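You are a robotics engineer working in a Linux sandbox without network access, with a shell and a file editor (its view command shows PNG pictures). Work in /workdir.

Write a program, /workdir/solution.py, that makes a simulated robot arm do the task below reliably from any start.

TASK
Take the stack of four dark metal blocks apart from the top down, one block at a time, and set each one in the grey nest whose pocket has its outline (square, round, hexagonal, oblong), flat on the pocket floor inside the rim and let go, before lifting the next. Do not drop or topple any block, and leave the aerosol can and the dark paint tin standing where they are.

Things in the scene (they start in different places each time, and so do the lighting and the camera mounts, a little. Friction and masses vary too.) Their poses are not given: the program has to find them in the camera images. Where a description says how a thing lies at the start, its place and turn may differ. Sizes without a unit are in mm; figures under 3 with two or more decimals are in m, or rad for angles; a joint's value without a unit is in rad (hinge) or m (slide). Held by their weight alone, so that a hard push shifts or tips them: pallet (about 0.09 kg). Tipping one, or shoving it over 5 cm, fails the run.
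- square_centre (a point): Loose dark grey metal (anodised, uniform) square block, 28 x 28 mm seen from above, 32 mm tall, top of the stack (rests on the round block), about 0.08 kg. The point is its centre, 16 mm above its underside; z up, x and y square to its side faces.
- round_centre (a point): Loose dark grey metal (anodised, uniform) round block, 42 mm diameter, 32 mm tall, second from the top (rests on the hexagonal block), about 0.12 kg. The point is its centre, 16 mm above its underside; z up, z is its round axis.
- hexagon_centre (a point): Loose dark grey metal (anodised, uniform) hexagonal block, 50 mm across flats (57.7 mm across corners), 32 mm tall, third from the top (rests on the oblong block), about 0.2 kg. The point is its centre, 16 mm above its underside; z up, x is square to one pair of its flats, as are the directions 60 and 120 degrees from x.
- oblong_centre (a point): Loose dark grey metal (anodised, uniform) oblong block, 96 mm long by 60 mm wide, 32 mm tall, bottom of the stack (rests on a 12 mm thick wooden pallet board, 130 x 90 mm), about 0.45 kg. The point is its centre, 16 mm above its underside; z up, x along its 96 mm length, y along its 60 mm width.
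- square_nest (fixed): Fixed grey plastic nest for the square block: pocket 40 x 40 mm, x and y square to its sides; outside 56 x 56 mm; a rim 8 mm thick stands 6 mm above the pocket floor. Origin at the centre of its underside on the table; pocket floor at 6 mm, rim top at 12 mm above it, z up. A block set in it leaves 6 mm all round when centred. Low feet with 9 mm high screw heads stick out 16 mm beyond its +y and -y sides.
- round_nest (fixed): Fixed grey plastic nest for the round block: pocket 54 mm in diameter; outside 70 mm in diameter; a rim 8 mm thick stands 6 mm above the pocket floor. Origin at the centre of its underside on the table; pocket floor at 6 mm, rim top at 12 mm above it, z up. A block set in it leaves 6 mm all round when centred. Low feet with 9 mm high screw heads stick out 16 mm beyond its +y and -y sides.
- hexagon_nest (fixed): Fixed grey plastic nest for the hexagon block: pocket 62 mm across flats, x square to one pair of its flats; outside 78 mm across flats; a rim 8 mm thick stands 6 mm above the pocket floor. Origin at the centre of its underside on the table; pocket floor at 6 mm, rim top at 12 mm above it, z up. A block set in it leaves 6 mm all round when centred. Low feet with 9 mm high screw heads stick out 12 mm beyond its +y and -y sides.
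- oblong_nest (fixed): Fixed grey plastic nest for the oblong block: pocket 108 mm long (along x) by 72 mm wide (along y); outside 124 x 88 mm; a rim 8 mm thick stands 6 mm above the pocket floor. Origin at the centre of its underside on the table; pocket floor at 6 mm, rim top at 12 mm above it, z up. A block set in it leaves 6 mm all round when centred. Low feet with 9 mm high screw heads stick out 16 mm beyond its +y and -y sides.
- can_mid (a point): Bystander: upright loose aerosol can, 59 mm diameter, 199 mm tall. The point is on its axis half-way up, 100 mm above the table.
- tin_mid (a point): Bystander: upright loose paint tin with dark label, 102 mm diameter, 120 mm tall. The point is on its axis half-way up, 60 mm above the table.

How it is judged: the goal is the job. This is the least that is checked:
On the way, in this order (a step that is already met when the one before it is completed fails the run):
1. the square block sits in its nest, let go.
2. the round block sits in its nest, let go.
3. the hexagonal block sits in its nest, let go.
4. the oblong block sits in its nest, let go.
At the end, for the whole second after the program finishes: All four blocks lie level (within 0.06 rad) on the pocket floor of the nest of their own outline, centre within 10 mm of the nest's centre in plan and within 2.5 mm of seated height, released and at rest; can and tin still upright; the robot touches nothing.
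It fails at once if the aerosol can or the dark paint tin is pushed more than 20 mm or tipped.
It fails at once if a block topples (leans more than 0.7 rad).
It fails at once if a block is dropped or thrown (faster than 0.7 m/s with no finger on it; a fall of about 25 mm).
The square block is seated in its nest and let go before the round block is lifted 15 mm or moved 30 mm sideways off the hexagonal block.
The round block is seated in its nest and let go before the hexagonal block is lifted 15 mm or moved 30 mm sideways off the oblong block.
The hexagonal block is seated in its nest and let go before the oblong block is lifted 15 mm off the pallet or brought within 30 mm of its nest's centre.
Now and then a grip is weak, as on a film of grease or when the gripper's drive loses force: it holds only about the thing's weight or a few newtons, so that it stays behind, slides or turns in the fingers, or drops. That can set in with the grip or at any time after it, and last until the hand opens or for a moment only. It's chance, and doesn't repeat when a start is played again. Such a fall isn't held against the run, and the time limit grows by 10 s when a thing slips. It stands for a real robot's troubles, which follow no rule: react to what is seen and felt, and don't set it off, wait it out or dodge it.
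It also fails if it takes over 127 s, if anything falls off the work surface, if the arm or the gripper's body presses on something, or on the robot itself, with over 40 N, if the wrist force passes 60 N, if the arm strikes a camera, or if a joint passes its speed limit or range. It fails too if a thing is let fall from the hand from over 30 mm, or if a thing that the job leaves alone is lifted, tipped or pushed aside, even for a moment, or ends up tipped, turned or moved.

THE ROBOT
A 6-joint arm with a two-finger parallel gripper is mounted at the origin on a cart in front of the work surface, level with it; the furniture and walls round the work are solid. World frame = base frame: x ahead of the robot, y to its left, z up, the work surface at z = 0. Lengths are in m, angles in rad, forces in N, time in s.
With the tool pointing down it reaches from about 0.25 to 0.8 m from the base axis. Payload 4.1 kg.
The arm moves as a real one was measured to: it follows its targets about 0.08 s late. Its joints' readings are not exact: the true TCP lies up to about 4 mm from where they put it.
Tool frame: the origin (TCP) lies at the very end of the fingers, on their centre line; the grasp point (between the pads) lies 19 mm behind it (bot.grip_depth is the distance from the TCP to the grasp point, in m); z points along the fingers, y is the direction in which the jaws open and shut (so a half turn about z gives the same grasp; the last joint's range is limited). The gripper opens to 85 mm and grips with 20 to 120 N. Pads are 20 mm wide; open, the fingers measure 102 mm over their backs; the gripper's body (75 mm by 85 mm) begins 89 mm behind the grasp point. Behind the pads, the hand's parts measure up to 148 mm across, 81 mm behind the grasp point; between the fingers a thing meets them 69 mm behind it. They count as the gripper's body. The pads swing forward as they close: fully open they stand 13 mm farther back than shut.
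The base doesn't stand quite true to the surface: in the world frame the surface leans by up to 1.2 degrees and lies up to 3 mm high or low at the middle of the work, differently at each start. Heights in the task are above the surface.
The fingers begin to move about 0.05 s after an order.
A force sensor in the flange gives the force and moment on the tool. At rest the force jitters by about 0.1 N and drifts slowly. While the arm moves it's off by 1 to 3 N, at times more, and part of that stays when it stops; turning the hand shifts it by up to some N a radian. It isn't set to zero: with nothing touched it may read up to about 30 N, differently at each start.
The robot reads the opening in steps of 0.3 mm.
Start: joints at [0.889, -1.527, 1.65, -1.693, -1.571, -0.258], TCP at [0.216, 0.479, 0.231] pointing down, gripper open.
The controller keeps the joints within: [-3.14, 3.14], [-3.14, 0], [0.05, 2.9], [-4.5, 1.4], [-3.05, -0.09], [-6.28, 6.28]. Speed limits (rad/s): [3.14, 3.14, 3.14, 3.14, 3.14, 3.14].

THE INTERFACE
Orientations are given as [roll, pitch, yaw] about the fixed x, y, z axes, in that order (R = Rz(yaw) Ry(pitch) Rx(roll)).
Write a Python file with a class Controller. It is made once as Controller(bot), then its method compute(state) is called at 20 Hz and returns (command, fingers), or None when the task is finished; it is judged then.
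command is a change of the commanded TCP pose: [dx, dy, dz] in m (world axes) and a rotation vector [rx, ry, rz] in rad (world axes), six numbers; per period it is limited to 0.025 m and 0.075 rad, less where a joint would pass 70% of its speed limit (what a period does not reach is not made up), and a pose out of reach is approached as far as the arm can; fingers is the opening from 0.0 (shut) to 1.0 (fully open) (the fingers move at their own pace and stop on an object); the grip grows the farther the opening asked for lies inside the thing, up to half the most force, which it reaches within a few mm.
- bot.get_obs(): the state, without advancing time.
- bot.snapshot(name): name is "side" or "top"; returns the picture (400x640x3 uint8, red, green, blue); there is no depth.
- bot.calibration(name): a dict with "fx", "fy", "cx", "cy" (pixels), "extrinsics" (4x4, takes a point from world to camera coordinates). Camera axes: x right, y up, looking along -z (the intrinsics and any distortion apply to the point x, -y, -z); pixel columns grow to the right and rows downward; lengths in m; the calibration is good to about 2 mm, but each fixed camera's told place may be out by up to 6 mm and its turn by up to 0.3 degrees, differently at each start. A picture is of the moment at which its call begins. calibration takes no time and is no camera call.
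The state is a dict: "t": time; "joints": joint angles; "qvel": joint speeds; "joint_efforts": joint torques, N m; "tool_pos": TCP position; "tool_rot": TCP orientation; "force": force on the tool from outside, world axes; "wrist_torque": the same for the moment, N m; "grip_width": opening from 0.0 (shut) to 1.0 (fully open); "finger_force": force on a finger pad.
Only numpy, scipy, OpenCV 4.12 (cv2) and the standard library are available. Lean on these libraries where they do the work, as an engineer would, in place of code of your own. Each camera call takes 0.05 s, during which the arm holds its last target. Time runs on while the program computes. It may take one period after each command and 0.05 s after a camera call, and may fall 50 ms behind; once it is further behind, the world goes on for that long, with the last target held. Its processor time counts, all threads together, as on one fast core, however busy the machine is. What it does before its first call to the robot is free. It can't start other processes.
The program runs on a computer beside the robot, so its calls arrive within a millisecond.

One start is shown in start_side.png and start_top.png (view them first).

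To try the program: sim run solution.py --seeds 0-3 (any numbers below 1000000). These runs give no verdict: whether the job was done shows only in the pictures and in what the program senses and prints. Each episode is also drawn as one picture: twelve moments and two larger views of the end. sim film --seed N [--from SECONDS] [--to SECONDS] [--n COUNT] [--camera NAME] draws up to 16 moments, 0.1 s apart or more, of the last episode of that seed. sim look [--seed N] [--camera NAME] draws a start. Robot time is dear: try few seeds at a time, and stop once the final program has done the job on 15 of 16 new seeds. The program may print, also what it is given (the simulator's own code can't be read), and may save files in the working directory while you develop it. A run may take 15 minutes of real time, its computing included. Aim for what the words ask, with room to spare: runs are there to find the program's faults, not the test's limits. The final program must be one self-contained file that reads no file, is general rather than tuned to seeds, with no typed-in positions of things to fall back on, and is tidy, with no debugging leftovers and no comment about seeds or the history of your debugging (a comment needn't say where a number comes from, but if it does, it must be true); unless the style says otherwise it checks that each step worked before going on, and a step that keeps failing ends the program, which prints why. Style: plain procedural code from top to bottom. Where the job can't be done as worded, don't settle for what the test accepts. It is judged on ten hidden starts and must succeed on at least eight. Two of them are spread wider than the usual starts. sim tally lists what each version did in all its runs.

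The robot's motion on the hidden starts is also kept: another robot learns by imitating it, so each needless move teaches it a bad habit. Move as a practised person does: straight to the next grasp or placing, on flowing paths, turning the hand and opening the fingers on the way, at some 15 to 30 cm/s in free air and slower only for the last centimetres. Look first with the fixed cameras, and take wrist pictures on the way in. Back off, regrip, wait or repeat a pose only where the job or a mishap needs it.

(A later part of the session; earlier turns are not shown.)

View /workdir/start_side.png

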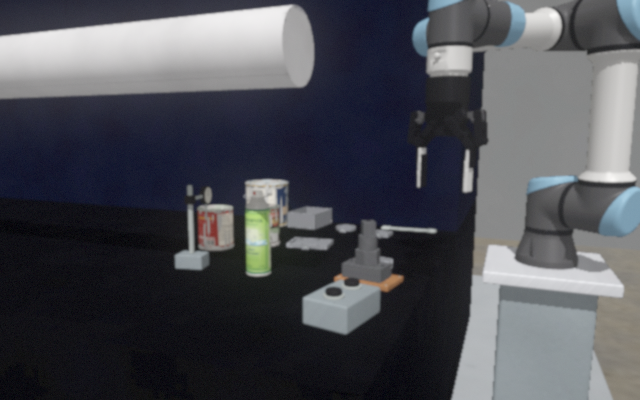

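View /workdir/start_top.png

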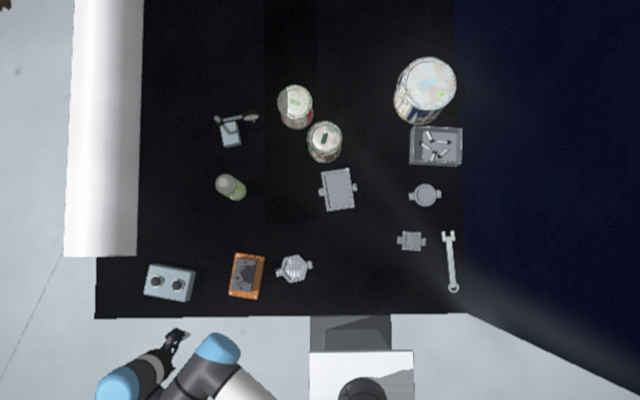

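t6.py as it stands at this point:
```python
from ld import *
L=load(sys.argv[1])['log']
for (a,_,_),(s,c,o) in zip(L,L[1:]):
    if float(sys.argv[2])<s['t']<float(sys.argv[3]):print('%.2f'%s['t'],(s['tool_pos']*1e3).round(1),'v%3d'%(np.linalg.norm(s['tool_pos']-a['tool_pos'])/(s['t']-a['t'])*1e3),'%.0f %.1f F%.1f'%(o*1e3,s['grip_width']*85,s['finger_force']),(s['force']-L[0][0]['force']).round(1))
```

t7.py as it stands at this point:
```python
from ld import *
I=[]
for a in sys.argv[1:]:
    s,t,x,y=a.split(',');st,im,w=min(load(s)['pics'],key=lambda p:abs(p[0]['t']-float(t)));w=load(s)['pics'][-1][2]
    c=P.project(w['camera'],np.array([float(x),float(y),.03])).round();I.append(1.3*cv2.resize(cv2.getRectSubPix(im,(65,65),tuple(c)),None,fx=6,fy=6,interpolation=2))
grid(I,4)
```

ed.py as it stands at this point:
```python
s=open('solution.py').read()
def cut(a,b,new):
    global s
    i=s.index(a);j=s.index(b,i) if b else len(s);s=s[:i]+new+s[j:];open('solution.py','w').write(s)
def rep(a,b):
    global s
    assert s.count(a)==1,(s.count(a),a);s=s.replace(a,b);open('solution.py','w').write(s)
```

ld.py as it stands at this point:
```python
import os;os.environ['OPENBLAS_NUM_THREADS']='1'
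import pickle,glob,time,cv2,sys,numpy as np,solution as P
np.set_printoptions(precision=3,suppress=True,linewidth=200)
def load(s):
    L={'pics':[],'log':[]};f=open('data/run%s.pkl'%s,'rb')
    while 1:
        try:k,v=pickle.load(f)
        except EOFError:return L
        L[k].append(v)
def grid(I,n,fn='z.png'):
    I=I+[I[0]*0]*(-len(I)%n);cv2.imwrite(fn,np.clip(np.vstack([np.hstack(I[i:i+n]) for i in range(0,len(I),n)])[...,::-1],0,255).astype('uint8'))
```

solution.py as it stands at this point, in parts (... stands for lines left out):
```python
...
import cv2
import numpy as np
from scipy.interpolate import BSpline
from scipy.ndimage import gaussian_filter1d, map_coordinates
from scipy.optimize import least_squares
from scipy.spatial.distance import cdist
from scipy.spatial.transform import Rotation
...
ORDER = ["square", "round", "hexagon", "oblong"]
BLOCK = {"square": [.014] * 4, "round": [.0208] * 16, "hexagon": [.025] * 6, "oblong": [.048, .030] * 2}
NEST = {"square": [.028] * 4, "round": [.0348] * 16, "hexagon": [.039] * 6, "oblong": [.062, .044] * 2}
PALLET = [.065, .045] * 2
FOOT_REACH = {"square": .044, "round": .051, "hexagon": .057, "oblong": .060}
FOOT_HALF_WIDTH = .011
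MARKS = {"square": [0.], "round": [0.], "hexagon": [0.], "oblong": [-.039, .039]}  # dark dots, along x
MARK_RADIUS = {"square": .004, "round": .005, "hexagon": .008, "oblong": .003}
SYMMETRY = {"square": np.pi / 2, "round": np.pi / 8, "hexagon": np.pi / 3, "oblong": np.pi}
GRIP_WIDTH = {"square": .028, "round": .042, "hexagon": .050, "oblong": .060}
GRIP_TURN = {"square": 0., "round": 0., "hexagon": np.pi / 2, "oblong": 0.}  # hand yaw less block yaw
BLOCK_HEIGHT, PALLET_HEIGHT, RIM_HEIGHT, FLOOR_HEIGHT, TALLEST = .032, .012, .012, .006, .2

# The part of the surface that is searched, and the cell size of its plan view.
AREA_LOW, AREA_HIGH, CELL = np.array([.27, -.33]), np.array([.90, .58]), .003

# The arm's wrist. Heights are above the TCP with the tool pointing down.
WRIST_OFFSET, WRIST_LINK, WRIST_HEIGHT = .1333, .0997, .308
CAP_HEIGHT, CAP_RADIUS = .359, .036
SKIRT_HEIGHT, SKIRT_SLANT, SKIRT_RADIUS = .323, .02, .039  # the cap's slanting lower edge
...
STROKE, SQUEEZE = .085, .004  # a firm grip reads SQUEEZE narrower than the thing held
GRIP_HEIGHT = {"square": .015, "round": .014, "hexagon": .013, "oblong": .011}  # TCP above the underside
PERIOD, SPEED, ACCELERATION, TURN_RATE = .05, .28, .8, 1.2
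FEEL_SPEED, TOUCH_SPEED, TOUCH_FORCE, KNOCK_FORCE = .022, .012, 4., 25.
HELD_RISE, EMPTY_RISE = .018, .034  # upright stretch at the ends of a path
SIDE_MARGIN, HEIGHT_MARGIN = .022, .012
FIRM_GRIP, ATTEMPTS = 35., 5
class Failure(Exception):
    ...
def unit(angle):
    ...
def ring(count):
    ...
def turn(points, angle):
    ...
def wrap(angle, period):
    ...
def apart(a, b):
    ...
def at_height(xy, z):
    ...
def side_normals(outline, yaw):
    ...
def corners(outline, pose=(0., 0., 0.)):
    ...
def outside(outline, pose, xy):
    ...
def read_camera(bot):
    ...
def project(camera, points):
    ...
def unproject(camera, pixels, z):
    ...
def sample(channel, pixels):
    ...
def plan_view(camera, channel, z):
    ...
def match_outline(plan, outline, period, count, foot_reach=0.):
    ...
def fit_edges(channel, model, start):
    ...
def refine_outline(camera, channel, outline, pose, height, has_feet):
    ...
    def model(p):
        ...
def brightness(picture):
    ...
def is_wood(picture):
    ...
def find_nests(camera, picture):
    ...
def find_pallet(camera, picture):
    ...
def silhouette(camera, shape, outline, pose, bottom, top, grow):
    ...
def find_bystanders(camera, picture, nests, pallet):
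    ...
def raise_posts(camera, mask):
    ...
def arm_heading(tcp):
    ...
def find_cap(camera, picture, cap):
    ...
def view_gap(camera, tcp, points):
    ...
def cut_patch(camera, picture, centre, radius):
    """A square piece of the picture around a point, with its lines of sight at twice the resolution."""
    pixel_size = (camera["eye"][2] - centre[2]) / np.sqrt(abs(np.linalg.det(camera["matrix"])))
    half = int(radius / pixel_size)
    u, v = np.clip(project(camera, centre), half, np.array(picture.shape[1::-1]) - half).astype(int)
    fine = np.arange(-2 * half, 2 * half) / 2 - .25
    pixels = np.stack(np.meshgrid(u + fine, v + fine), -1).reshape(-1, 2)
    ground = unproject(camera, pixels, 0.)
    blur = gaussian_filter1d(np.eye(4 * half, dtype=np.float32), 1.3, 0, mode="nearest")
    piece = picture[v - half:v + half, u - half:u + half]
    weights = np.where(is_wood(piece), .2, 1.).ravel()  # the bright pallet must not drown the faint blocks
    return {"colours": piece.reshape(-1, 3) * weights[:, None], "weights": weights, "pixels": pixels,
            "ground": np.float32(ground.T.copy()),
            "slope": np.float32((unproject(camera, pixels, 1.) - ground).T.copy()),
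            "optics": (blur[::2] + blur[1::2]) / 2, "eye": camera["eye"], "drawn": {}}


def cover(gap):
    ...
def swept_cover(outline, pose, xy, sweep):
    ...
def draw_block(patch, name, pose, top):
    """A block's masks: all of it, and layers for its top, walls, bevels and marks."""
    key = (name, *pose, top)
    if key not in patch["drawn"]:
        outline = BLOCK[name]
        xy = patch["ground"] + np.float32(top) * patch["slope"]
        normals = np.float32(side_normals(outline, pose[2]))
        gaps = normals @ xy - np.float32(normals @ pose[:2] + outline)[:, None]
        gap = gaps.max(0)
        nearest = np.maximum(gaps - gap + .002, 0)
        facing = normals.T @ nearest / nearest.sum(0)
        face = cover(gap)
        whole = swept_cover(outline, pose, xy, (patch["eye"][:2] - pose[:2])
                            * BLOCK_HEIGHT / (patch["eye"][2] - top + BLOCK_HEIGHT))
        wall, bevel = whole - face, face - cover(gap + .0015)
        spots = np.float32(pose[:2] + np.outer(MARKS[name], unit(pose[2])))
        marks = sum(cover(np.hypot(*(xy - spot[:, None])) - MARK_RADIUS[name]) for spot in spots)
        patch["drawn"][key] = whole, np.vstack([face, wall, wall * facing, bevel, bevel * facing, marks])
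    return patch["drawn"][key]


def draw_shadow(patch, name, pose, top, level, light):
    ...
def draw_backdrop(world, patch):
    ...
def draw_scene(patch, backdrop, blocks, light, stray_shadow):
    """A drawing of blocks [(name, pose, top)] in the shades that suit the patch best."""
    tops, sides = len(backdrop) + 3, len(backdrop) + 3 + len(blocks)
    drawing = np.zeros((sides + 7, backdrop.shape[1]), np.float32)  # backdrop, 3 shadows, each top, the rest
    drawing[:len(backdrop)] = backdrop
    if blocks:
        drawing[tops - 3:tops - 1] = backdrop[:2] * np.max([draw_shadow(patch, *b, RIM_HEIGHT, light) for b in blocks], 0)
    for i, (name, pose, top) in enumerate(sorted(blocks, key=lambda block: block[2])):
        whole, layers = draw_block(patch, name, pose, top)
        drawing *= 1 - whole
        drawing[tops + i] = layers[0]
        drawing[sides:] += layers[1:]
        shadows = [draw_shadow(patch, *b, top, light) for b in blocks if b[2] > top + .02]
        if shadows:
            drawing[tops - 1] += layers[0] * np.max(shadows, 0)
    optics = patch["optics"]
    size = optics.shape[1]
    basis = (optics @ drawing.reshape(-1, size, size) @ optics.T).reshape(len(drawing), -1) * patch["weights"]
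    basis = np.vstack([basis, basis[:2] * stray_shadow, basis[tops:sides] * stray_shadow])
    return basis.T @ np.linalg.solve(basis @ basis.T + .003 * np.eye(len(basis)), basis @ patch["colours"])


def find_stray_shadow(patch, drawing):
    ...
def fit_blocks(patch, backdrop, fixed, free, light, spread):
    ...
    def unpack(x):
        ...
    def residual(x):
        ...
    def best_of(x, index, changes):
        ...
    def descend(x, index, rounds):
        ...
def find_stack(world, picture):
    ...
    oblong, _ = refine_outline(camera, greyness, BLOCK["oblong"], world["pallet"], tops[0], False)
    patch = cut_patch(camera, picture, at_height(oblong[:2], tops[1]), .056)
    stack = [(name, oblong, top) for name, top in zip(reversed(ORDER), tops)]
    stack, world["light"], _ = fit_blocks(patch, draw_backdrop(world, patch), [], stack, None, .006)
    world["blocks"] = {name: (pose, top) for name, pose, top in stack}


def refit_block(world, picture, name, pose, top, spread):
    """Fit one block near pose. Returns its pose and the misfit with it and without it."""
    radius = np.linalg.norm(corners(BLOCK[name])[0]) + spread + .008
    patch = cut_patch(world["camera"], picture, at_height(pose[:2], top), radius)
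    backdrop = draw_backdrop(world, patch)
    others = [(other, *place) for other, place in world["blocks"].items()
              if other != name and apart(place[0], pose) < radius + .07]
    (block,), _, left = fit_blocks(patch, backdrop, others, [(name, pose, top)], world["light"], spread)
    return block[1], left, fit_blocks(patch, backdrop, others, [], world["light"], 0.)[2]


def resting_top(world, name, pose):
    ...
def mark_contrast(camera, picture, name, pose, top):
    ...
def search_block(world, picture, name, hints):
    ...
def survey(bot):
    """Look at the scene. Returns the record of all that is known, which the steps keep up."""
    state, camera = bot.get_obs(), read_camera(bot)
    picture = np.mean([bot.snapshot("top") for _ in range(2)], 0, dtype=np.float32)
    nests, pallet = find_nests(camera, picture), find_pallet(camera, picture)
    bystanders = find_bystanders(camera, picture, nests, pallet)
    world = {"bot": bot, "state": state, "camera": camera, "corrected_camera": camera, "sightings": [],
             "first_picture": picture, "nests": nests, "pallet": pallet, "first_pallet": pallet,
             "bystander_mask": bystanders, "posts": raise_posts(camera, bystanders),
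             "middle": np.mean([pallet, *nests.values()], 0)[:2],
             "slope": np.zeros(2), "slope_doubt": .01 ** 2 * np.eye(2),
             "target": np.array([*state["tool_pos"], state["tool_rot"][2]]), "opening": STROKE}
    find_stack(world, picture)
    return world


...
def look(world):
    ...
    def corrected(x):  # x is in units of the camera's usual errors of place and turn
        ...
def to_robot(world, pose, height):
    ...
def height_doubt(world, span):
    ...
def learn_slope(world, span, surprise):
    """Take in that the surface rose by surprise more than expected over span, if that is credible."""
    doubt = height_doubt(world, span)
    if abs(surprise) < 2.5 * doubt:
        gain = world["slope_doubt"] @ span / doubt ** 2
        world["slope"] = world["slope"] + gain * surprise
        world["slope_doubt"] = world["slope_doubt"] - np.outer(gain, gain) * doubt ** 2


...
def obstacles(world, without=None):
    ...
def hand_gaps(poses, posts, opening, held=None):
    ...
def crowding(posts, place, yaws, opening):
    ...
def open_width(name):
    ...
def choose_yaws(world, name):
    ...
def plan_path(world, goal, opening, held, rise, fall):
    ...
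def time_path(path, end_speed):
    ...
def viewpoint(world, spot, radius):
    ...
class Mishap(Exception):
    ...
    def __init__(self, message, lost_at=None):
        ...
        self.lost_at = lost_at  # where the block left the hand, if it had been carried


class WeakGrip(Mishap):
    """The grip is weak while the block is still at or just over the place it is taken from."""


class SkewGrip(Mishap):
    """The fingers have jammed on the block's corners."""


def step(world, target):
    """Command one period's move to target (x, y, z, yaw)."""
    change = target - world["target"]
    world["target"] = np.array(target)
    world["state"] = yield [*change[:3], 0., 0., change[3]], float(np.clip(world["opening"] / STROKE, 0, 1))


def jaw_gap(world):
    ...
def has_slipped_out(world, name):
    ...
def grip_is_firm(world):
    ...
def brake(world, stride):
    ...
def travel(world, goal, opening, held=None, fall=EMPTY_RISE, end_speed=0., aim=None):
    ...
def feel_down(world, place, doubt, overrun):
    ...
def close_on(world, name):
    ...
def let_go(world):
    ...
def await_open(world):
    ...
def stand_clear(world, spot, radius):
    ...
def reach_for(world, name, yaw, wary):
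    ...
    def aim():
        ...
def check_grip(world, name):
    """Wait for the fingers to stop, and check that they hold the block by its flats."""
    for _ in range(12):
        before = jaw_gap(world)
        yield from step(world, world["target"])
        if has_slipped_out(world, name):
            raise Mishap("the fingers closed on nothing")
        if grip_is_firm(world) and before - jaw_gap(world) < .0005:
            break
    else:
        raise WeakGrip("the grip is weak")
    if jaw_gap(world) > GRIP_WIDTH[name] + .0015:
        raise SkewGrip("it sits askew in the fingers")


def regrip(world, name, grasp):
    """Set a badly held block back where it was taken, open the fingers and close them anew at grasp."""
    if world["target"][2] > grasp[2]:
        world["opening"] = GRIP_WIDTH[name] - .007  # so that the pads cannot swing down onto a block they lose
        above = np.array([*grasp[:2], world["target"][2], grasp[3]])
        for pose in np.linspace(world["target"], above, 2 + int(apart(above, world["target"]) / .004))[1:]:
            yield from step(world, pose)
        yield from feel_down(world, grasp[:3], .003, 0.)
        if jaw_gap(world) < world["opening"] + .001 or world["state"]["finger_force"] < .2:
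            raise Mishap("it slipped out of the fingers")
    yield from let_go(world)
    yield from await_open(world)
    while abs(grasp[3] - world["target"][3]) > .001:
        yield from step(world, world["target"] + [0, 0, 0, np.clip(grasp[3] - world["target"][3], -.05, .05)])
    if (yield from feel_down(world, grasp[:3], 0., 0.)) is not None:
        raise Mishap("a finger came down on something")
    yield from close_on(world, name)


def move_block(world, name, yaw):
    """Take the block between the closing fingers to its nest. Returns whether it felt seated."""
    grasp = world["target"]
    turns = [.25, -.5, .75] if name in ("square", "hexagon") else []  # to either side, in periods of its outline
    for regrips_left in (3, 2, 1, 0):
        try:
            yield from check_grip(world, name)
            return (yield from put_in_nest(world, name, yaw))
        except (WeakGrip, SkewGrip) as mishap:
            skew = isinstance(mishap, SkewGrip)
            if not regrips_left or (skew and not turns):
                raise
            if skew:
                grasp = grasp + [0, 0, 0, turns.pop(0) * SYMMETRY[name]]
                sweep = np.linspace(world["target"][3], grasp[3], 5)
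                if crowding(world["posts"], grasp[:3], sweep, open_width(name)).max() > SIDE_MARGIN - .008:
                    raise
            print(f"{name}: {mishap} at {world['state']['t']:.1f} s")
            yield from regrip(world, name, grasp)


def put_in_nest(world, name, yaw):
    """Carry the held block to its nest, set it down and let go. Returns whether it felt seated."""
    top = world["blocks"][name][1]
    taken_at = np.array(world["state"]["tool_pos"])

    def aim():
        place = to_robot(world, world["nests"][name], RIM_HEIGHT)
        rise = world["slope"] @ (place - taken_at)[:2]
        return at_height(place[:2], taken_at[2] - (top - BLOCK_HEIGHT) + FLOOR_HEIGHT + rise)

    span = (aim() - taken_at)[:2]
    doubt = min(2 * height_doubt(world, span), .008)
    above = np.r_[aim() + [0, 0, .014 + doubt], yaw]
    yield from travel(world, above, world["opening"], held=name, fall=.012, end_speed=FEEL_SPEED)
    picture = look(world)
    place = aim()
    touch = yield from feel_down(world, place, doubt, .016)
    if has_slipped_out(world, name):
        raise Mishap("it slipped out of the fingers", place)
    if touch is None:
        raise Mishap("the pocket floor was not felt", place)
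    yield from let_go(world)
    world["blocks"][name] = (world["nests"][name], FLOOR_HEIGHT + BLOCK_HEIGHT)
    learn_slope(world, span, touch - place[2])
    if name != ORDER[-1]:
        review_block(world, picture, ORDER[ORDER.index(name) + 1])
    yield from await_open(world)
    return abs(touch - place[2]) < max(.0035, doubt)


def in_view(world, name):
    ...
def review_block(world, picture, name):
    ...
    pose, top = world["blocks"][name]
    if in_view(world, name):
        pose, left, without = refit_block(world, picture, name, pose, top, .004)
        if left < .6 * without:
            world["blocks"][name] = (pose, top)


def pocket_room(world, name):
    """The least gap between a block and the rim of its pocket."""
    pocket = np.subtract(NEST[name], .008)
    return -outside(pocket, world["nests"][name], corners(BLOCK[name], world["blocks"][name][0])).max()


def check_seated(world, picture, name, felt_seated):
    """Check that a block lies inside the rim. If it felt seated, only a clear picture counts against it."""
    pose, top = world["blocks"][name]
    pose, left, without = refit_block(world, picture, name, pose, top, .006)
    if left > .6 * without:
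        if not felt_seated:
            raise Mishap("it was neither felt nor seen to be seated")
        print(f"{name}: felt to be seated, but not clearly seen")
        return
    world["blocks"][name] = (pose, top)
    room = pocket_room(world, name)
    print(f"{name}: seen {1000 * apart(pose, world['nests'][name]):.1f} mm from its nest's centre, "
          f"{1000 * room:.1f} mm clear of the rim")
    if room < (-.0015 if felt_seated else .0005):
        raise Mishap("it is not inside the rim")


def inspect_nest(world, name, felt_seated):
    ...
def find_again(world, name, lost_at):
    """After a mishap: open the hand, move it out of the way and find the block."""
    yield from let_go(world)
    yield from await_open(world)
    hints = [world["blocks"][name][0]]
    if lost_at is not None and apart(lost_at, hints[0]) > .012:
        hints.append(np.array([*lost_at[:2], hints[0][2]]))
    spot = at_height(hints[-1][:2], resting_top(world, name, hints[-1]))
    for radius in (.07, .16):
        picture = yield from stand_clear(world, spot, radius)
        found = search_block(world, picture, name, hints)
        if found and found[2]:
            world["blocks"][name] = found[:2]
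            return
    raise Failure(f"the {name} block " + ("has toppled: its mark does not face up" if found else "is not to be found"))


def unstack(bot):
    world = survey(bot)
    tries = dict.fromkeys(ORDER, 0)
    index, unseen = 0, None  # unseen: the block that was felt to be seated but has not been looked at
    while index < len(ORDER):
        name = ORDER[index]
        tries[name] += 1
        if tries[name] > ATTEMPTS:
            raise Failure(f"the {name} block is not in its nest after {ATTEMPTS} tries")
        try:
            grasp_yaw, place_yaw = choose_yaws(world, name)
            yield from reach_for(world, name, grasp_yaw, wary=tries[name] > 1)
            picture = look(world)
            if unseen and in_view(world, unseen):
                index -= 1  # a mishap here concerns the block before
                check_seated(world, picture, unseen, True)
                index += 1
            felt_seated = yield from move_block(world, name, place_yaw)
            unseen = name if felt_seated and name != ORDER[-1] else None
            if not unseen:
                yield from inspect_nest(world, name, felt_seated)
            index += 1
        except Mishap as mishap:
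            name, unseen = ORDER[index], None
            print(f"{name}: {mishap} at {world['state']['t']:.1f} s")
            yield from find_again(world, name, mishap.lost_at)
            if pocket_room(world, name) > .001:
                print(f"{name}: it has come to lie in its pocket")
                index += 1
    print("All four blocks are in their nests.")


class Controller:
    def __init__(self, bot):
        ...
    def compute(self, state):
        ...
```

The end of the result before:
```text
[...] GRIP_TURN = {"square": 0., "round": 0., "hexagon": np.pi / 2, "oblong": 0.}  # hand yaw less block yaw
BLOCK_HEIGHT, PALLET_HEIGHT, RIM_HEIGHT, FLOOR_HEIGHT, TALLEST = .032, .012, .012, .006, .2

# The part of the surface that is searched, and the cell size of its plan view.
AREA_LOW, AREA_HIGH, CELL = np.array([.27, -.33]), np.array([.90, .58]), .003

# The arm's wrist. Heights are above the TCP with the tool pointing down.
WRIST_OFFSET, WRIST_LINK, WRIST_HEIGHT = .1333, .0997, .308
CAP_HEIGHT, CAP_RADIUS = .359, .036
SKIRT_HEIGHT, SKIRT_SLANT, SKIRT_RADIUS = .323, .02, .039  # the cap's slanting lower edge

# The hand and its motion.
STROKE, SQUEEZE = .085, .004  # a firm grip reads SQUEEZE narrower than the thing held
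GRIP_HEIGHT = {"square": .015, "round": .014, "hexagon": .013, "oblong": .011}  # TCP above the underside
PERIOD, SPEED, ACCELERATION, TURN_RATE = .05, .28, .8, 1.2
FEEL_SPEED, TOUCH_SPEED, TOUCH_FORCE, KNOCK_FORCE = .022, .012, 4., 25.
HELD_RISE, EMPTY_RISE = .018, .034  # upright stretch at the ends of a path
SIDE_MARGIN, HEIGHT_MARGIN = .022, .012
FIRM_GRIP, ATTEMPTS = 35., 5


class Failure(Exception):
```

```bash
cd /workdir; wc -l solution.py; grep -c '^def ' solution.py; grep '^def ' solution.py | sort | uniq -d; python3 t6.py 16 23.3 29 | awk 'NR%2==0'; echo;  python3 t6.py 16 17.5 19.8 | awk 'NR%2==0'; python3 t7.py 16,31,.406,.39 16,31,.403,-.167 16,31,.514,.13 16,31,.44,.015
```

View /workdir/z.png

```text
1070 solution.py
77
23.38 [ 560.9 -133.8   36.5] v117 85 84.9 F0.0 [-2.3  0.3  0.4]
23.48 [ 560.9 -133.9   27.7] v 78 85 84.9 F0.0 [-2.5  0.9  0.5]
23.57 [ 560.9 -133.9   22.2] v 49 46 84.9 F0.0 [-2.7 -0.2  0.4]
23.73 [ 561.  -133.8   19.9] v  6 46 71.7 F0.0 [-2.5  0.4  0.4]
23.82 [ 561.2 -134.    20.2] v  8 46 57.4 F49.6 [-8.8  3.1 24.8]
23.93 [ 561.5 -134.1   20.7] v  0 46 56.7 F63.3 [-3.3  1.4 10.6]
24.02 [ 560.9 -133.8   21.3] v 14 46 56.7 F64.7 [-3.3  0.5 -6. ]
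24.12 [ 560.4 -133.6   27. ] v 77 46 56.7 F64.7 [-3.   0.5 -6.1]
24.23 [ 560.5 -133.1   37. ] v100 46 56.7 F64.7 [-2.2 -0.5 -4.2]
24.32 [ 559.2 -128.    44.7] v 99 46 56.7 F64.7 [-1.9 -1.2 -4.5]
24.43 [ 555.3 -114.3   50.2] v172 46 56.7 F64.7 [-2.8 -0.8 -4.7]
24.52 [549.3 -92.9  54.8] v245 46 56.7 F64.7 [-3.3  0.6 -5.9]
24.62 [542.1 -67.1  58.5] v274 46 56.7 F64.7 [-2.6  0.7 -3.5]
24.73 [534.7 -40.7  61.4] v276 46 56.7 F64.7 [-2.7  1.  -4.1]
24.82 [527.3 -14.2  63.5] v275 46 56.7 F64.7 [-3.4  0.5 -5.4]
24.93 [519.8  12.3  65.2] v275 46 56.7 F64.7 [-3.4  0.2 -4.7]
25.02 [512.3  38.8  66.6] v275 46 56.7 F64.7 [-3.7  0.9 -5.5]
25.12 [504.9  65.4  67.8] v276 46 56.7 F64.7 [-3.1  1.5 -4.9]
25.23 [497.4  91.9  68.7] v275 46 56.7 F64.7 [-4.   0.9 -5.1]
25.32 [490.  118.4  69.5] v275 46 56.7 F64.7 [-4.4  1.  -4.6]
25.43 [482.5 145.   69.9] v275 46 56.7 F64.7 [-4.7  0.5 -5.3]
25.52 [475.1 171.5  70.2] v275 46 56.7 F64.7 [-3.7  0.8 -5.5]
25.62 [467.6 198.1  70.3] v275 46 56.7 F64.7 [-4.7  0.3 -3.3]
25.73 [460.1 224.6  70.2] v276 46 56.7 F64.7 [-4.4  0.5 -3.6]
25.82 [452.6 251.2  69.8] v275 46 56.7 F64.7 [-4.5  1.7 -4.7]
25.93 [445.2 277.7  69.1] v275 46 56.7 F64.7 [-3.5  1.8 -5.1]
26.02 [437.8 304.2  68. ] v276 46 56.7 F64.7 [-4.   1.2 -4.6]
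26.12 [430.4 330.7  66.3] v275 46 56.7 F64.7 [-5.1  1.7 -4.9]
26.23 [423.2 356.1  63.7] v259 46 56.7 F64.7 [-4.1  1.9 -4.3]
26.32 [417.3 376.7  60.5] v199 46 56.7 F64.7 [-4.1  3.2 -4.5]
26.43 [413.4 390.4  56.7] v129 46 56.7 F64.7 [-5.1  3.6 -4.3]
26.52 [411.7 396.5  51.6] v 71 46 56.7 F64.7 [-4.7  2.9 -4.5]
26.62 [411.3 397.4  45.2] v 64 46 56.7 F64.8 [-4.4  2.6 -4.7]
26.77 [411.3 397.2  39.3] v 31 46 56.7 F64.8 [-3.9  1.7 -4.5]
26.88 [411.5 397.6  37.5] v 20 46 56.7 F64.8 [-3.9  2.2 -4.1]
26.98 [411.6 397.7  35.3] v 22 46 56.7 F64.8 [-4.3  2.1 -3.8]
27.07 [411.6 397.8  33.2] v 21 46 56.7 F64.8 [-4.7  2.1 -4.4]
27.18 [411.5 397.8  30.9] v 22 46 56.7 F64.8 [-4.5  2.2 -4.4]
27.27 [411.6 397.8  28.8] v 21 46 56.7 F64.8 [-4.5  2.1 -4.4]
27.38 [411.6 397.8  26.6] v 21 46 56.7 F64.8 [-4.6  2.1 -4.5]
27.48 [411.6 397.8  24.7] v 16 46 56.7 F64.8 [-4.   2.2 -4.7]
27.57 [411.6 397.8  23.4] v 11 46 56.7 F64.8 [-4.4  1.9 -3.6]
27.68 [411.6 397.8  22.3] v 11 46 56.7 F64.8 [-4.7  2.4 -4.6]
27.77 [411.5 397.8  21.1] v 11 46 56.7 F64.8 [-4.5  2.3 -4.3]
27.88 [411.6 397.8  19.9] v 13 46 56.7 F64.8 [-4.   2.1 -3.9]
27.98 [411.6 397.8  18.7] v 11 46 56.7 F64.8 [-4.5  2.6 -4.3]
28.07 [411.6 397.8  17.5] v 11 46 56.7 F64.8 [-4.2  2.5 -4.8]
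28.18 [411.5 397.8  16.2] v 12 46 56.7 F64.8 [-4.6  2.3 -4.5]
28.27 [411.6 397.8  15.1] v 11 46 56.7 F64.8 [-4.4  2.4 -3.9]
28.38 [411.6 397.8  13.9] v 11 46 56.7 F64.8 [-4.3  2.4 -4.2]
28.48 [411.6 397.8  12.7] v 12 46 56.7 F64.8 [-4.7  2.5 -4. ]
28.57 [411.5 397.8  11.4] v 12 46 56.7 F64.8 [-4.4  2.5 -4.4]
28.68 [411.9 398.1  10.9] v  7 73 56.7 F66.0 [-6.7  0.6  7.5]
28.77 [411.8 397.9  10.7] v  7 73 62.6 F0.0 [-4.6  2.4  0.6]
28.88 [411.8 397.9  10.9] v  3 73 72.7 F0.0 [-4.4  2.2 -0.3]
28.98 [411.7 397.9  14.3] v 48 73 72.7 F0.0 [-4.3  2.1 -1.4]

17.57 [ 560.8 -133.1   53.8] v  1 36 59.3 F1.8 [-5.   5.7  3.7]
17.67 [ 561.4 -133.5   54.8] v  4 69 53.1 F62.4 [-3.1  0.8 11. ]
17.77 [ 560.9 -133.2   54.1] v 17 69 59.0 F0.0 [-2.4  0.9  0.1]
17.87 [ 560.8 -133.2   53.9] v  1 69 69.1 F0.0 [-2.5  0.6  0.4]
17.97 [ 560.8 -133.2   53.8] v  0 69 69.1 F0.0 [-2.1  0.   0.6]
18.07 [ 560.8 -133.2   53.8] v  0 69 69.1 F0.0 [-2.3  0.4  0.7]
18.17 [ 560.8 -133.2   53.8] v  0 36 69.1 F0.0 [-1.2 -0.1  0.6]
18.27 [ 560.8 -133.2   53.9] v  1 36 55.6 F2.4 [-0.2 -1.4  2.8]
18.37 [ 561.4 -133.5   54.8] v  0 68 51.8 F62.1 [-1.9  0.3 10.8]
18.47 [ 560.9 -133.2   54.1] v 16 68 57.7 F0.0 [-1.4  0.1 -0.3]
18.57 [ 560.8 -133.1   53.9] v  1 68 67.8 F0.0 [-1.2 -0.1  0.3]
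18.67 [ 560.8 -133.2   53.9] v  0 68 67.8 F0.0 [-1.3  0.6  0.4]
18.77 [ 560.8 -133.2   53.8] v  0 68 67.8 F0.0 [-2.6 -0.3 -0. ]
18.87 [ 560.8 -133.2   53.8] v  0 68 67.8 F0.0 [-2.4  0.2 -0.2]
18.97 [ 560.8 -133.2   53.8] v  0 68 67.8 F0.0 [-3.3  0.4 -0. ]
19.07 [ 560.8 -133.2   53.8] v  0 36 67.8 F0.0 [-3.8  1.4 -0.5]
19.17 [ 560.8 -133.2   53.9] v  0 36 61.8 F0.0 [-3.4  0.9 -0.5]
19.27 [ 561.5 -133.5   54.8] v 23 36 50.2 F57.8 [-4.3  2.1  9.6]
19.37 [ 561.3 -133.4   54.8] v  2 36 50.2 F57.2 [-2.   0.7  4.4]
19.47 [ 560.5 -133.    57.2] v 39 36 50.2 F58.4 [-3.6  1.1 -3.4]
19.57 [ 560.4 -133.    66.3] v103 36 50.2 F58.4 [-2.4  1.9 -3.4]
19.67 [ 558.7 -133.6   76.2] v 94 36 50.2 F58.4 [-2.9  1.6 -1.9]
19.77 [ 550.4 -135.3   82.3] v118 36 50.2 F58.4 [-1.9  1.9 -2.1]
```

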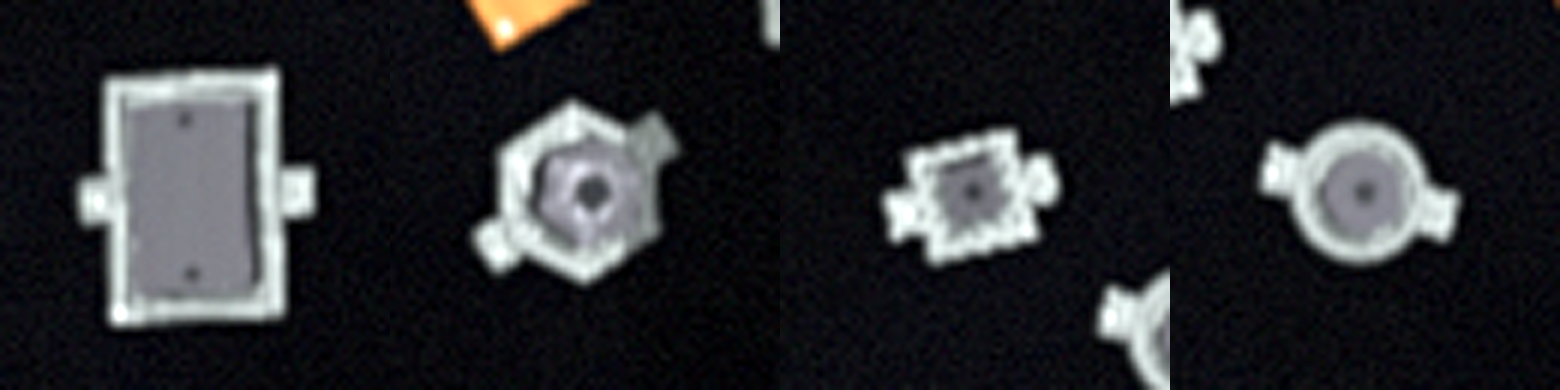

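```bash
cd /workdir; python3 t6.py 16 6.3 10.9 | awk 'NR%2==0'; echo; python3 t6.py 16 12.4 15.7 | awk 'NR%2==0'; echo; python3 t6.py 16 21.5 22; sim film --seed 16 --from 10.4 --to 16.2 --n 4 --camera side;  sim film --seed 16 --from 30 --to 31 --n 1 --camera top
```

```text
6.37 [ 559.7 -133.5  123. ] v  0 14 35.2 F0.0 [-1.3 -0.1  0.3]
6.47 [ 560.1 -133.7  123.6] v  6 14 27.4 F56.7 [-1.4  0.   5.8]
6.57 [ 560.  -133.6  123.7] v  2 14 27.4 F56.4 [-1.4 -0.1  1.2]
6.67 [ 559.5 -133.4  126.4] v 42 21 26.9 F18.7 [-1.3 -0.2 -1.8]
6.77 [ 559.9 -133.6  131.5] v 33 21 23.8 F66.5 [-1.2 -0.3  0. ]
6.87 [ 559.8 -133.5  130.2] v 21 21 23.8 F66.5 [-1.4 -0.1 -1. ]
6.97 [ 559.7 -133.5  127.9] v 22 21 23.8 F66.5 [-1.3 -0.1  0. ]
7.07 [ 559.7 -133.4  125.7] v 20 21 23.8 F66.5 [-1.6 -0.1 -0.8]
7.17 [ 559.8 -133.5  124.5] v  9 21 23.8 F67.4 [-2.5  0.7  7.5]
7.27 [ 560.  -133.6  124.6] v  4 40 23.8 F67.2 [-2.3 -0.2  4.2]
7.37 [ 559.8 -133.5  124.4] v  1 40 37.3 F0.0 [-1.  -0.4 -0.1]
7.47 [ 559.8 -133.5  123.6] v 13 14 39.9 F0.0 [-1.3 -0.1  0.9]
7.57 [ 559.7 -133.5  122.2] v  9 14 33.9 F0.0 [-1.5 -0.2 -0.3]
7.67 [ 560.  -133.6  122.5] v 11 14 24.3 F60.6 [-0.9  0.3  4.3]
7.77 [ 559.9 -133.6  122.6] v  2 14 24.3 F60.4 [-0.9 -0.3  0.2]
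7.87 [ 559.5 -133.4  125.5] v 43 14 24.3 F60.3 [-1.4 -0.4 -1.4]
7.97 [ 559.6 -133.4  134.2] v 98 14 24.3 F60.3 [-1.8 -0.5 -1.3]
8.07 [ 559.6 -131.8  142.8] v 78 14 24.3 F60.3 [-1.  -1.  -0.4]
8.17 [ 558.3 -124.1  146.7] v100 14 24.3 F60.3 [-1.4 -1.9 -0.4]
8.27 [ 556.  -108.8  147.1] v175 14 24.3 F60.3 [-1.8 -1.7 -1. ]
8.37 [552.6 -86.5 144.7] v240 14 24.3 F60.3 [-1.8 -0.8 -0. ]
8.47 [548.8 -61.2 140. ] v264 14 24.3 F60.3 [-2.6 -0.5 -0.5]
8.57 [544.8 -35.7 133.6] v265 14 24.3 F60.3 [-2.9 -0.3 -1.1]
8.67 [541.  -10.5 125.9] v265 14 24.3 F60.3 [-2.  -0.2 -0. ]
8.77 [537.1  14.4 117.4] v266 14 24.3 F60.3 [-2.4 -0.3 -0.7]
8.87 [533.4  39.  108. ] v266 14 24.3 F60.3 [-1.8 -0.3 -0.5]
8.97 [529.6  63.2  97.5] v267 14 24.3 F60.3 [-2.9  0.7 -0.3]
9.07 [526.   86.7  85.9] v263 14 24.3 F60.3 [-2.7  2.4 -0.8]
9.17 [522.7 107.6  74.2] v230 14 24.3 F60.3 [-4.1  2.  -0. ]
9.27 [520.2 122.9  64.4] v166 14 24.3 F60.3 [-4.   1.5 -0.6]
9.37 [518.9 131.8  56.4] v105 14 24.3 F60.3 [-4.1  2.2 -0.4]
9.47 [518.5 134.4  49.2] v 72 14 24.3 F60.3 [-3.9  2.3 -0. ]
9.57 [518.4 134.6  43.2] v 54 14 24.3 F60.3 [-3.9  1.7 -0.1]
9.72 [518.5 134.8  39.3] v 17 14 24.3 F60.3 [-4.3  1.7 -0.1]
9.82 [518.5 135.   37.3] v 21 14 24.3 F60.3 [-3.5  1.2 -0. ]
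9.92 [518.5 135.   35.1] v 21 14 24.3 F60.3 [-3.7  1.5  0.3]
10.02 [518.4 135.1  32.9] v 22 14 24.3 F60.3 [-3.9  1.5  0.2]
10.12 [518.5 135.1  30.7] v 22 14 24.3 F60.3 [-4.2  1.5 -0.3]
10.22 [518.5 135.1  28.5] v 22 14 24.3 F60.3 [-3.7  1.5 -1. ]
10.32 [518.4 135.1  26.3] v 21 14 24.3 F60.3 [-3.8  1.6 -0.7]
10.42 [518.4 135.1  24.8] v 13 14 24.3 F60.3 [-3.9  1.8 -0.4]
10.52 [518.7 135.1  24. ] v  7 14 24.3 F61.2 [-6.7  1.8 10.5]
10.62 [519.  135.1  24.1] v  4 40 24.3 F60.8 [-4.   1.7  4.6]
10.72 [518.6 135.1  23.9] v  3 40 37.8 F0.0 [-3.4  1.9  0.8]
10.82 [518.4 135.1  24.9] v 19 40 40.4 F0.0 [-4.   1.6 -0. ]

12.47 [ 560.7 -131.9  116.6] v135 72 71.9 F0.0 [-4.4  1.  -0. ]
12.57 [ 560.5 -131.9  104.2] v115 72 71.9 F0.0 [-3.4  1.  -0.5]
12.67 [ 560.5 -131.8   95.5] v 78 72 71.9 F0.0 [-3.8  1.4 -0.1]
12.77 [ 560.5 -131.8   89.9] v 48 28 71.9 F0.0 [-3.4  0.7 -0.3]
12.92 [ 560.5 -131.8   87.7] v  6 28 58.7 F0.0 [-3.9  1.8 -0. ]
13.02 [ 560.6 -131.8   87.7] v  1 28 43.7 F0.0 [-4.3  1.8  0.6]
13.12 [ 561.  -132.1   88.4] v  1 28 38.0 F61.0 [-3.8  1.8  6.9]
13.22 [ 560.5 -131.8   89. ] v 14 28 38.0 F60.5 [-4.   1.3 -2.7]
13.32 [ 560.3 -131.7   94.9] v 77 28 38.0 F60.5 [-4.3  1.5 -3.2]
13.42 [ 560.2 -131.4  105.1] v102 28 38.0 F60.5 [-3.5  0.6 -1.7]
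13.52 [ 557.6 -128.   112.2] v 83 28 38.0 F60.5 [-2.7  0.2 -1.9]
13.62 [ 550.2 -118.4  115.4] v143 28 38.0 F60.5 [-3.3  0.1 -1.2]
13.72 [ 538.  -102.4  115.3] v219 28 40.6 F18.9 [-3.5  0.3 -0.7]
13.82 [522.5 -82.1 111.7] v266 28 37.3 F67.6 [-3.7  1.8 -0.7]
13.92 [506.5 -61.3 105. ] v272 28 37.3 F67.6 [-3.5  0.7 -1. ]
14.02 [490.8 -40.8  96.1] v272 28 37.3 F67.6 [-3.4  2.  -2.4]
14.12 [475.8 -21.1  85.3] v269 28 37.3 F67.6 [-4.5  0.7 -1.4]
14.22 [462.4  -3.8  73.1] v238 28 37.3 F67.6 [-3.7  2.5 -1.6]
14.32 [452.7   8.6  62.5] v173 28 37.3 F67.6 [-4.3  2.1 -2.4]
14.42 [447.3  15.7  53.7] v110 28 37.3 F67.6 [-4.5  2.6 -1.7]
14.52 [445.7  17.8  46. ] v 74 28 37.3 F67.6 [-4.4  2.4 -1.2]
14.62 [445.5  17.9  39.9] v 55 28 37.3 F67.6 [-4.2  0.7 -1.2]
14.77 [445.8  18.1  36.1] v 18 28 37.3 F67.6 [-3.5  1.4 -1.3]
14.87 [446.3  18.5  34. ] v 21 28 37.3 F67.6 [-3.8  1.5 -0.5]
14.97 [446.3  18.6  31.8] v 22 28 37.3 F67.6 [-3.8  1.3 -1.2]
15.07 [446.4  18.7  29.6] v 22 28 37.3 F67.6 [-4.1  1.3 -0.9]
15.17 [446.4  18.6  27.4] v 22 28 37.3 F67.6 [-4.5  1.4 -0.8]
15.27 [446.4  18.7  25.2] v 21 28 37.3 F67.6 [-3.7  2.  -1.3]
15.37 [446.4  18.6  23. ] v 21 28 37.3 F67.6 [-4.   1.5 -1.5]
15.47 [446.7  18.5  22.2] v  7 53 37.3 F69.2 [-6.6  2.6 12.2]
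15.57 [446.5  18.6  22.1] v  5 53 43.2 F0.0 [-4.1  1.4  0. ]
15.67 [446.4  18.7  22.3] v  3 53 53.3 F0.0 [-3.9  1.6  0. ]

21.52 [ 408.3 -164.3   19.6] v 13 36 50.2 F58.4 [-4.5  1.7 -2. ]
21.57 [ 408.3 -164.4   19. ] v 11 36 50.2 F58.4 [-4.8  2.5 -2.1]
21.62 [ 408.3 -164.3   18.3] v 13 36 50.2 F58.4 [-4.3  2.5 -2.2]
21.67 [ 408.3 -164.4   17.8] v 11 36 50.2 F58.4 [-4.5  2.5 -1.9]
21.72 [ 408.4 -164.5   17.4] v  9 36 50.2 F60.1 [-7.4  5.3 13.5]
21.77 [ 408.8 -164.7   17.4] v  7 66 50.2 F60.2 [-7.7  5.4 16.2]
21.82 [ 408.8 -164.7   17.5] v  2 66 50.2 F58.8 [-3.7  2.1  3.6]
21.93 [ 408.5 -164.4   17.2] v  4 66 64.7 F0.0 [-4.1  2.3  0.4]
21.98 [ 408.4 -164.4   17.3] v  3 66 66.2 F0.0 [-5.   2.6 -0.2]
picture: /workdir/pics/part_2_16.png
picture: /workdir/pics/part_3_16.png
```

```bash
cd /workdir; sim film --seed 16 --from 30 --to 31 --n 1 --camera side; python3 -c "
import cv2,numpy as np
a=cv2.imread('pics/part_3_16.png');b=cv2.imread('pics/part_4_16.png');print(a.shape,b.shape)
f=lambda a,x0,x1,y0,y1:cv2.resize(a[int(y0*a.shape[0]):int(y1*a.shape[0]),int(x0*a.shape[1]):int(x1*a.shape[1])],(900,600),interpolation=2)
cv2.imwrite('z.png',np.hstack([f(a,.35,.65,.45,.72),f(b,.4,.65,.48,.7)]))"
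```

View /workdir/z.png

```text
picture: /workdir/pics/part_4_16.png
(450, 1200, 3) (450, 1200, 3)
```

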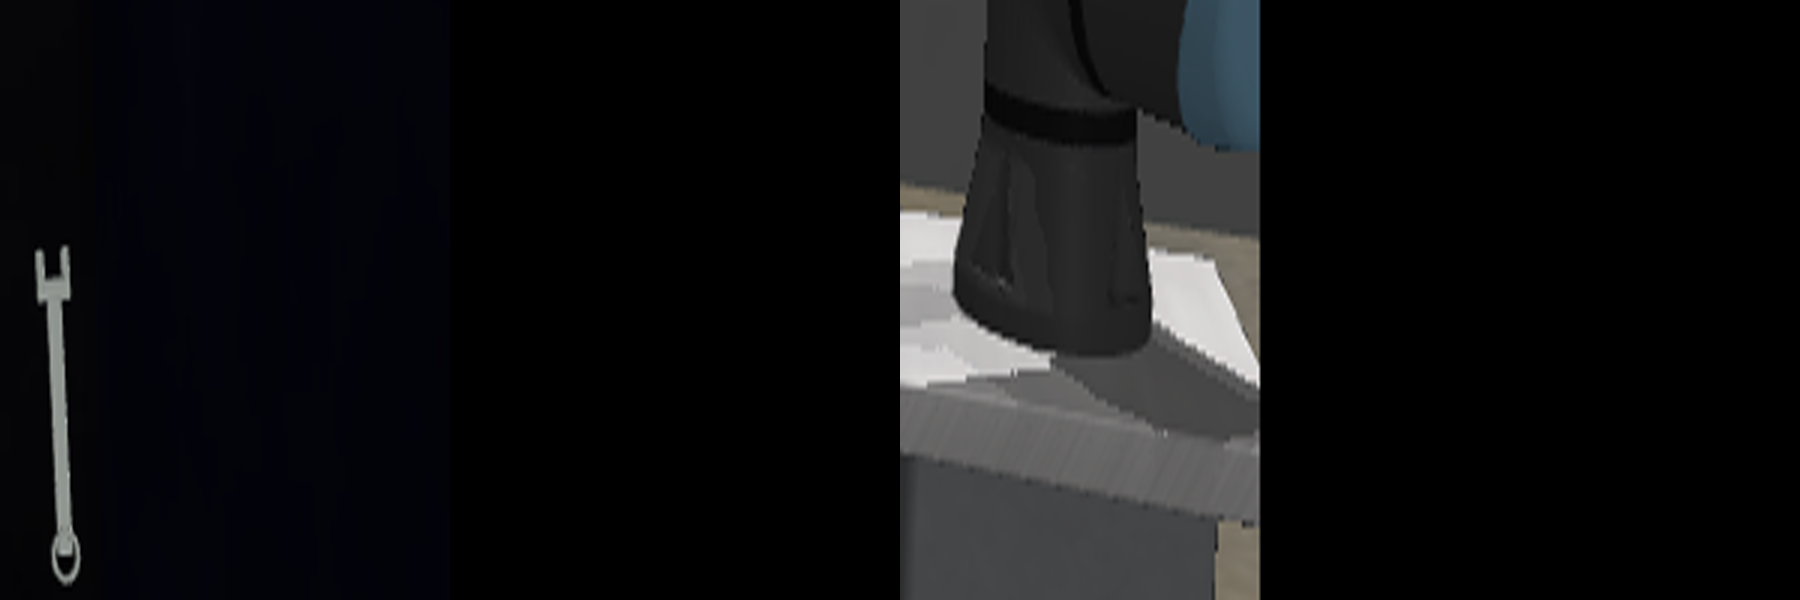

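```bash
cd /workdir; python3 -c "
import cv2,numpy as np
a=cv2.imread('pics/part_3_16.png')[:,:600];b=cv2.imread('pics/part_4_16.png')[:,:600]
f=lambda a,x0,y0:cv2.convertScaleAbs(cv2.resize(a[y0:y0+100,x0:x0+150],(900,600),interpolation=2),alpha=1.7)
cv2.imwrite('z.png',np.hstack([f(a,230,220),f(b,240,220)]))"
```

View /workdir/z.png

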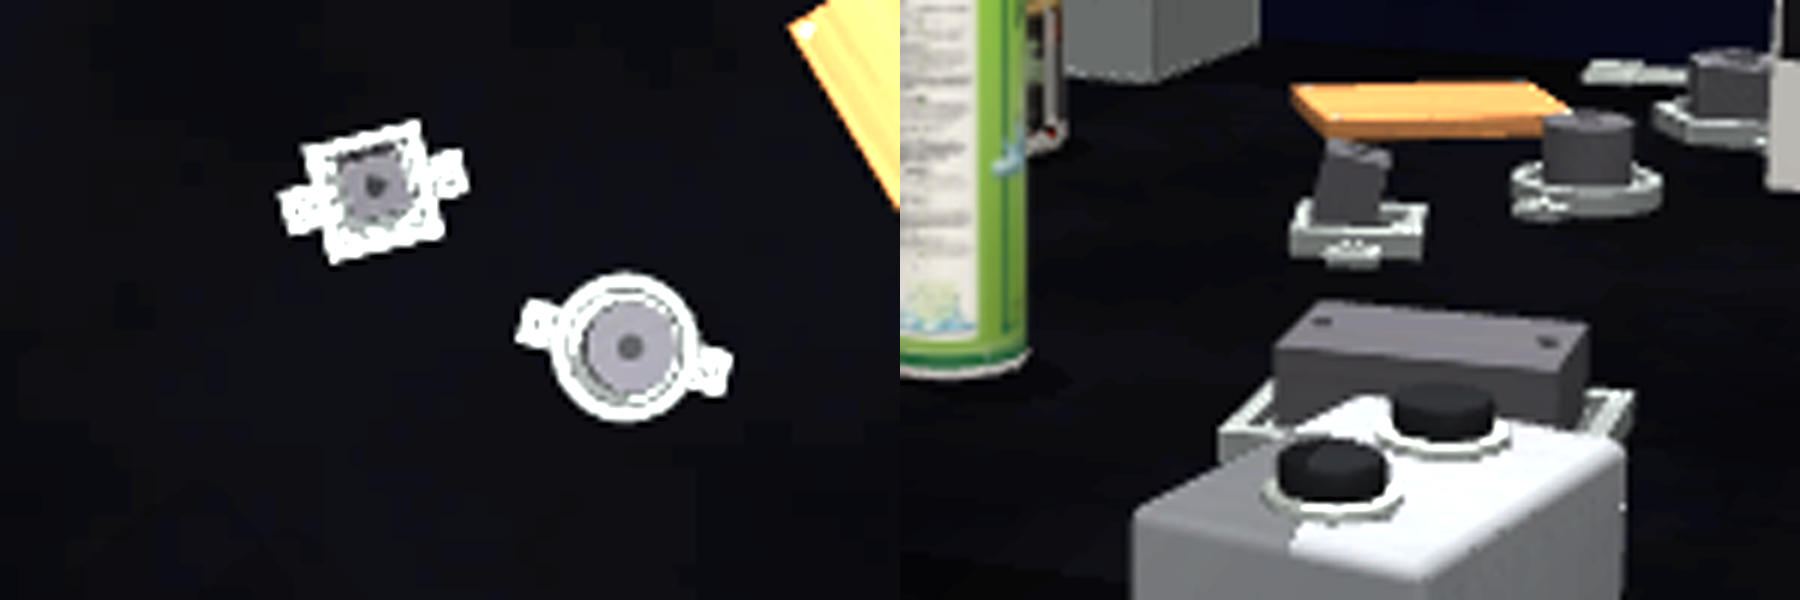

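```bash
cd /workdir; python3 - <<'E'
from ed import *
cut("class SkewGrip","def step(world","")
rep('GRIP_WIDTH[name] + .0015:\n        raise SkewGrip(','GRIP_WIDTH[name] - .0005:\n        raise Mishap(')
cut('    while abs(grasp[3]','    if (yield from feel','')
rep("Set a badly held block back where it was taken, open the fingers and close them anew at grasp.","Set a weakly held block back where it was taken, open the fingers and close them anew.")
cut("    turns = [.25","def put_in_nest",'''    for regrips_left in (3, 2, 1, 0):
        try:
            yield from check_grip(world, name)
            return (yield from put_in_nest(world, name, yaw))
        except WeakGrip as mishap:
            if not regrips_left:
                raise
            print(f"{name}: {mishap} at {world['state']['t']:.1f} s")
            yield from regrip(world, name, grasp)


''')
rep('''        drawing[tops - 3:tops - 1] = backdrop[:2] * np.max([draw_shadow(patch, *b, RIM_HEIGHT, light) for b in blocks], 0)''','''        shadows = [draw_shadow(patch, *b, RIM_HEIGHT, light) for b in blocks]
        drawing[tops - 3:tops - 1] = backdrop[:2] * np.max(shadows, 0)''')
rep('"drawn": {}}','"leans": {}, "drawn": {}}')
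rep('''        whole = swept_cover(outline, pose, xy, (patch["eye"][:2] - pose[:2])
                            * BLOCK_HEIGHT / (patch["eye"][2] - top + BLOCK_HEIGHT))''','''        parallax = (patch["eye"][:2] - pose[:2]) * BLOCK_HEIGHT / (patch["eye"][2] - top + BLOCK_HEIGHT)
        whole = swept_cover(outline, pose, xy, parallax + patch["leans"].get(name, 0.))''')
rep('''top, spread):
    """Fit one block near pose. Returns its pose and the misfit with it and without it."""''','''top, spread, lean=0.):
    """Fit one block near pose, its underside set off from its top by lean.

    Returns its pose and the misfit with it and without it."""''')
rep('''    backdrop = draw_backdrop(world, patch)
    others''','''    patch["leans"][name] = lean
    backdrop = draw_backdrop(world, patch)
    others''')
cut("def pocket_room","def check_seated",'''def pocket_room(world, name, pose):
    """The least gap between a block at pose and the rim of its pocket, and the way to that side."""
    nest = world["nests"][name]
    normals = side_normals(NEST[name], nest[2])
    gaps = np.subtract(NEST[name], RIM_WIDTH) - ((corners(BLOCK[name], pose) - nest[:2]) @ normals.T).max(0)
    return gaps.min(), normals[gaps.argmin()]


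def leans_on_rim(world, picture, name):
    """Whether the picture is better explained by a block with one edge up on the rim.

    The top of such a block tips back over the pocket, so its place alone does not tell."""
    pose, top = world["blocks"][name]
    room, way = pocket_room(world, name, pose)
    lean = BLOCK_HEIGHT * (RIM_HEIGHT - FLOOR_HEIGHT) / np.ptp(corners(BLOCK[name], pose) @ way)
    if room > lean / 2 + .001:
        return False
    _, flat, _ = refit_block(world, picture, name, pose, top, .002)
    pose, leaning, _ = refit_block(world, picture, name, pose, top, .002, lean * way)
    return leaning < .95 * flat and pocket_room(world, name, pose + np.r_[lean * way, 0])[0] < .0005


''')
rep("TALLEST = .032, .012, .012, .006, .2","TALLEST = .032, .012, .012, .006, .2\nRIM_WIDTH = .008")
rep("room = pocket_room(world, name)","room, _ = pocket_room(world, name, pose)")
rep("if felt_seated else .0005):","if felt_seated else .0005) or leans_on_rim(world, picture, name):")
rep('''            yield from find_again(world, name, mishap.lost_at)
            if pocket_room(world, name) > .001:''','''            if (yield from find_again(world, name, mishap.lost_at)):''')
rep('''found[:2]
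            return
''','''found[:2]
            return pocket_room(world, name, found[0])[0] > .003 and not leans_on_rim(world, picture, name)
''')
rep("move it out of the way and find the block.","move it out of the way and find the block. Returns whether it is seated.")
rep('''    world["state"] = yield [*change[:3], 0., 0., change[3]], float(np.clip(world["opening"] / STROKE, 0, 1))
''','''    world["state"] = yield [*change[:3], 0., 0., change[3]], float(np.clip(world["opening"] / STROKE, 0, 1))
    world["stayed_firm"] &= grip_is_firm(world)
''')
rep('"opening": STROKE}','"opening": STROKE,\n             "stayed_firm": False}')
rep('''    taken_at = np.array(world["state"]["tool_pos"])
''','''    taken_at = np.array(world["state"]["tool_pos"])
    world["stayed_firm"] = True
''')
rep('''    learn_slope(world, span, touch - place[2])
''','''    if world["stayed_firm"]:
        learn_slope(world, span, touch - place[2])
''')
rep("if abs(surprise) < 2.5 * doubt:","if surprise < 2.5 * doubt:")
rep("if that is credible.","unless that points to a rim.")
E
cat > t11.py <<'E'
from ld import *
R=[];f=P.refit_block
def g(*a):r=f(*a);R.append(r);return r
P.refit_block=g
for s in sys.argv[1:]:
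    for st,im,w in load(s)['pics']:
        if not w:continue
        for n,(p,top) in list(w['blocks'].items()):
            if abs(top-.038)<1e-6 and P.in_view(w,n):
                im=np.float32(im);q,a,b=f(w,im,n,w['nests'][n],top,.006)
                if a>.6*b:continue
                w['blocks'][n]=(q,top);R.clear();r=P.leans_on_rim(w,im,n)
                if R:print(s,'%.0f'%st['t'],n,r,'room %.1f ratio %.2f'%(P.pocket_room(w,n,q)[0]*1e3,R[1][1]/R[0][1]))
E
sed -i 's/except EOFError/except Exception/' ld.py; python3 t11.py 0 1 2 3 4 5 6 7 8 11 13 15 16 | sort -k8 -n | awk 'NR<22{print}END{print NR}'
```

```text
16 15 square True room 1.4 ratio 0.66
16 17 square True room 1.3 ratio 0.66
16 21 square True room 1.4 ratio 0.66
16 30 square True room 1.1 ratio 0.66
16 24 square True room 1.3 ratio 0.67
16 27 square True room 1.7 ratio 0.68
16 13 square True room 1.5 ratio 0.69
7 13 round True room 3.0 ratio 0.87
2 25 oblong True room -0.5 ratio 0.90
0 29 oblong False room 2.1 ratio 0.99
11 34 square False room 3.8 ratio 1.00
11 9 square False room 4.0 ratio 1.00
15 32 hexagon False room 2.4 ratio 1.01
11 12 square False room 4.2 ratio 1.02
11 35 square False room 3.8 ratio 1.02
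16 30 hexagon False room 2.2 ratio 1.02
8 10 square False room 4.2 ratio 1.02
8 13 square False room 4.2 ratio 1.02
8 16 square False room 4.2 ratio 1.02
8 20 square False room 4.1 ratio 1.02
8 22 square False room 4.1 ratio 1.02
85
```

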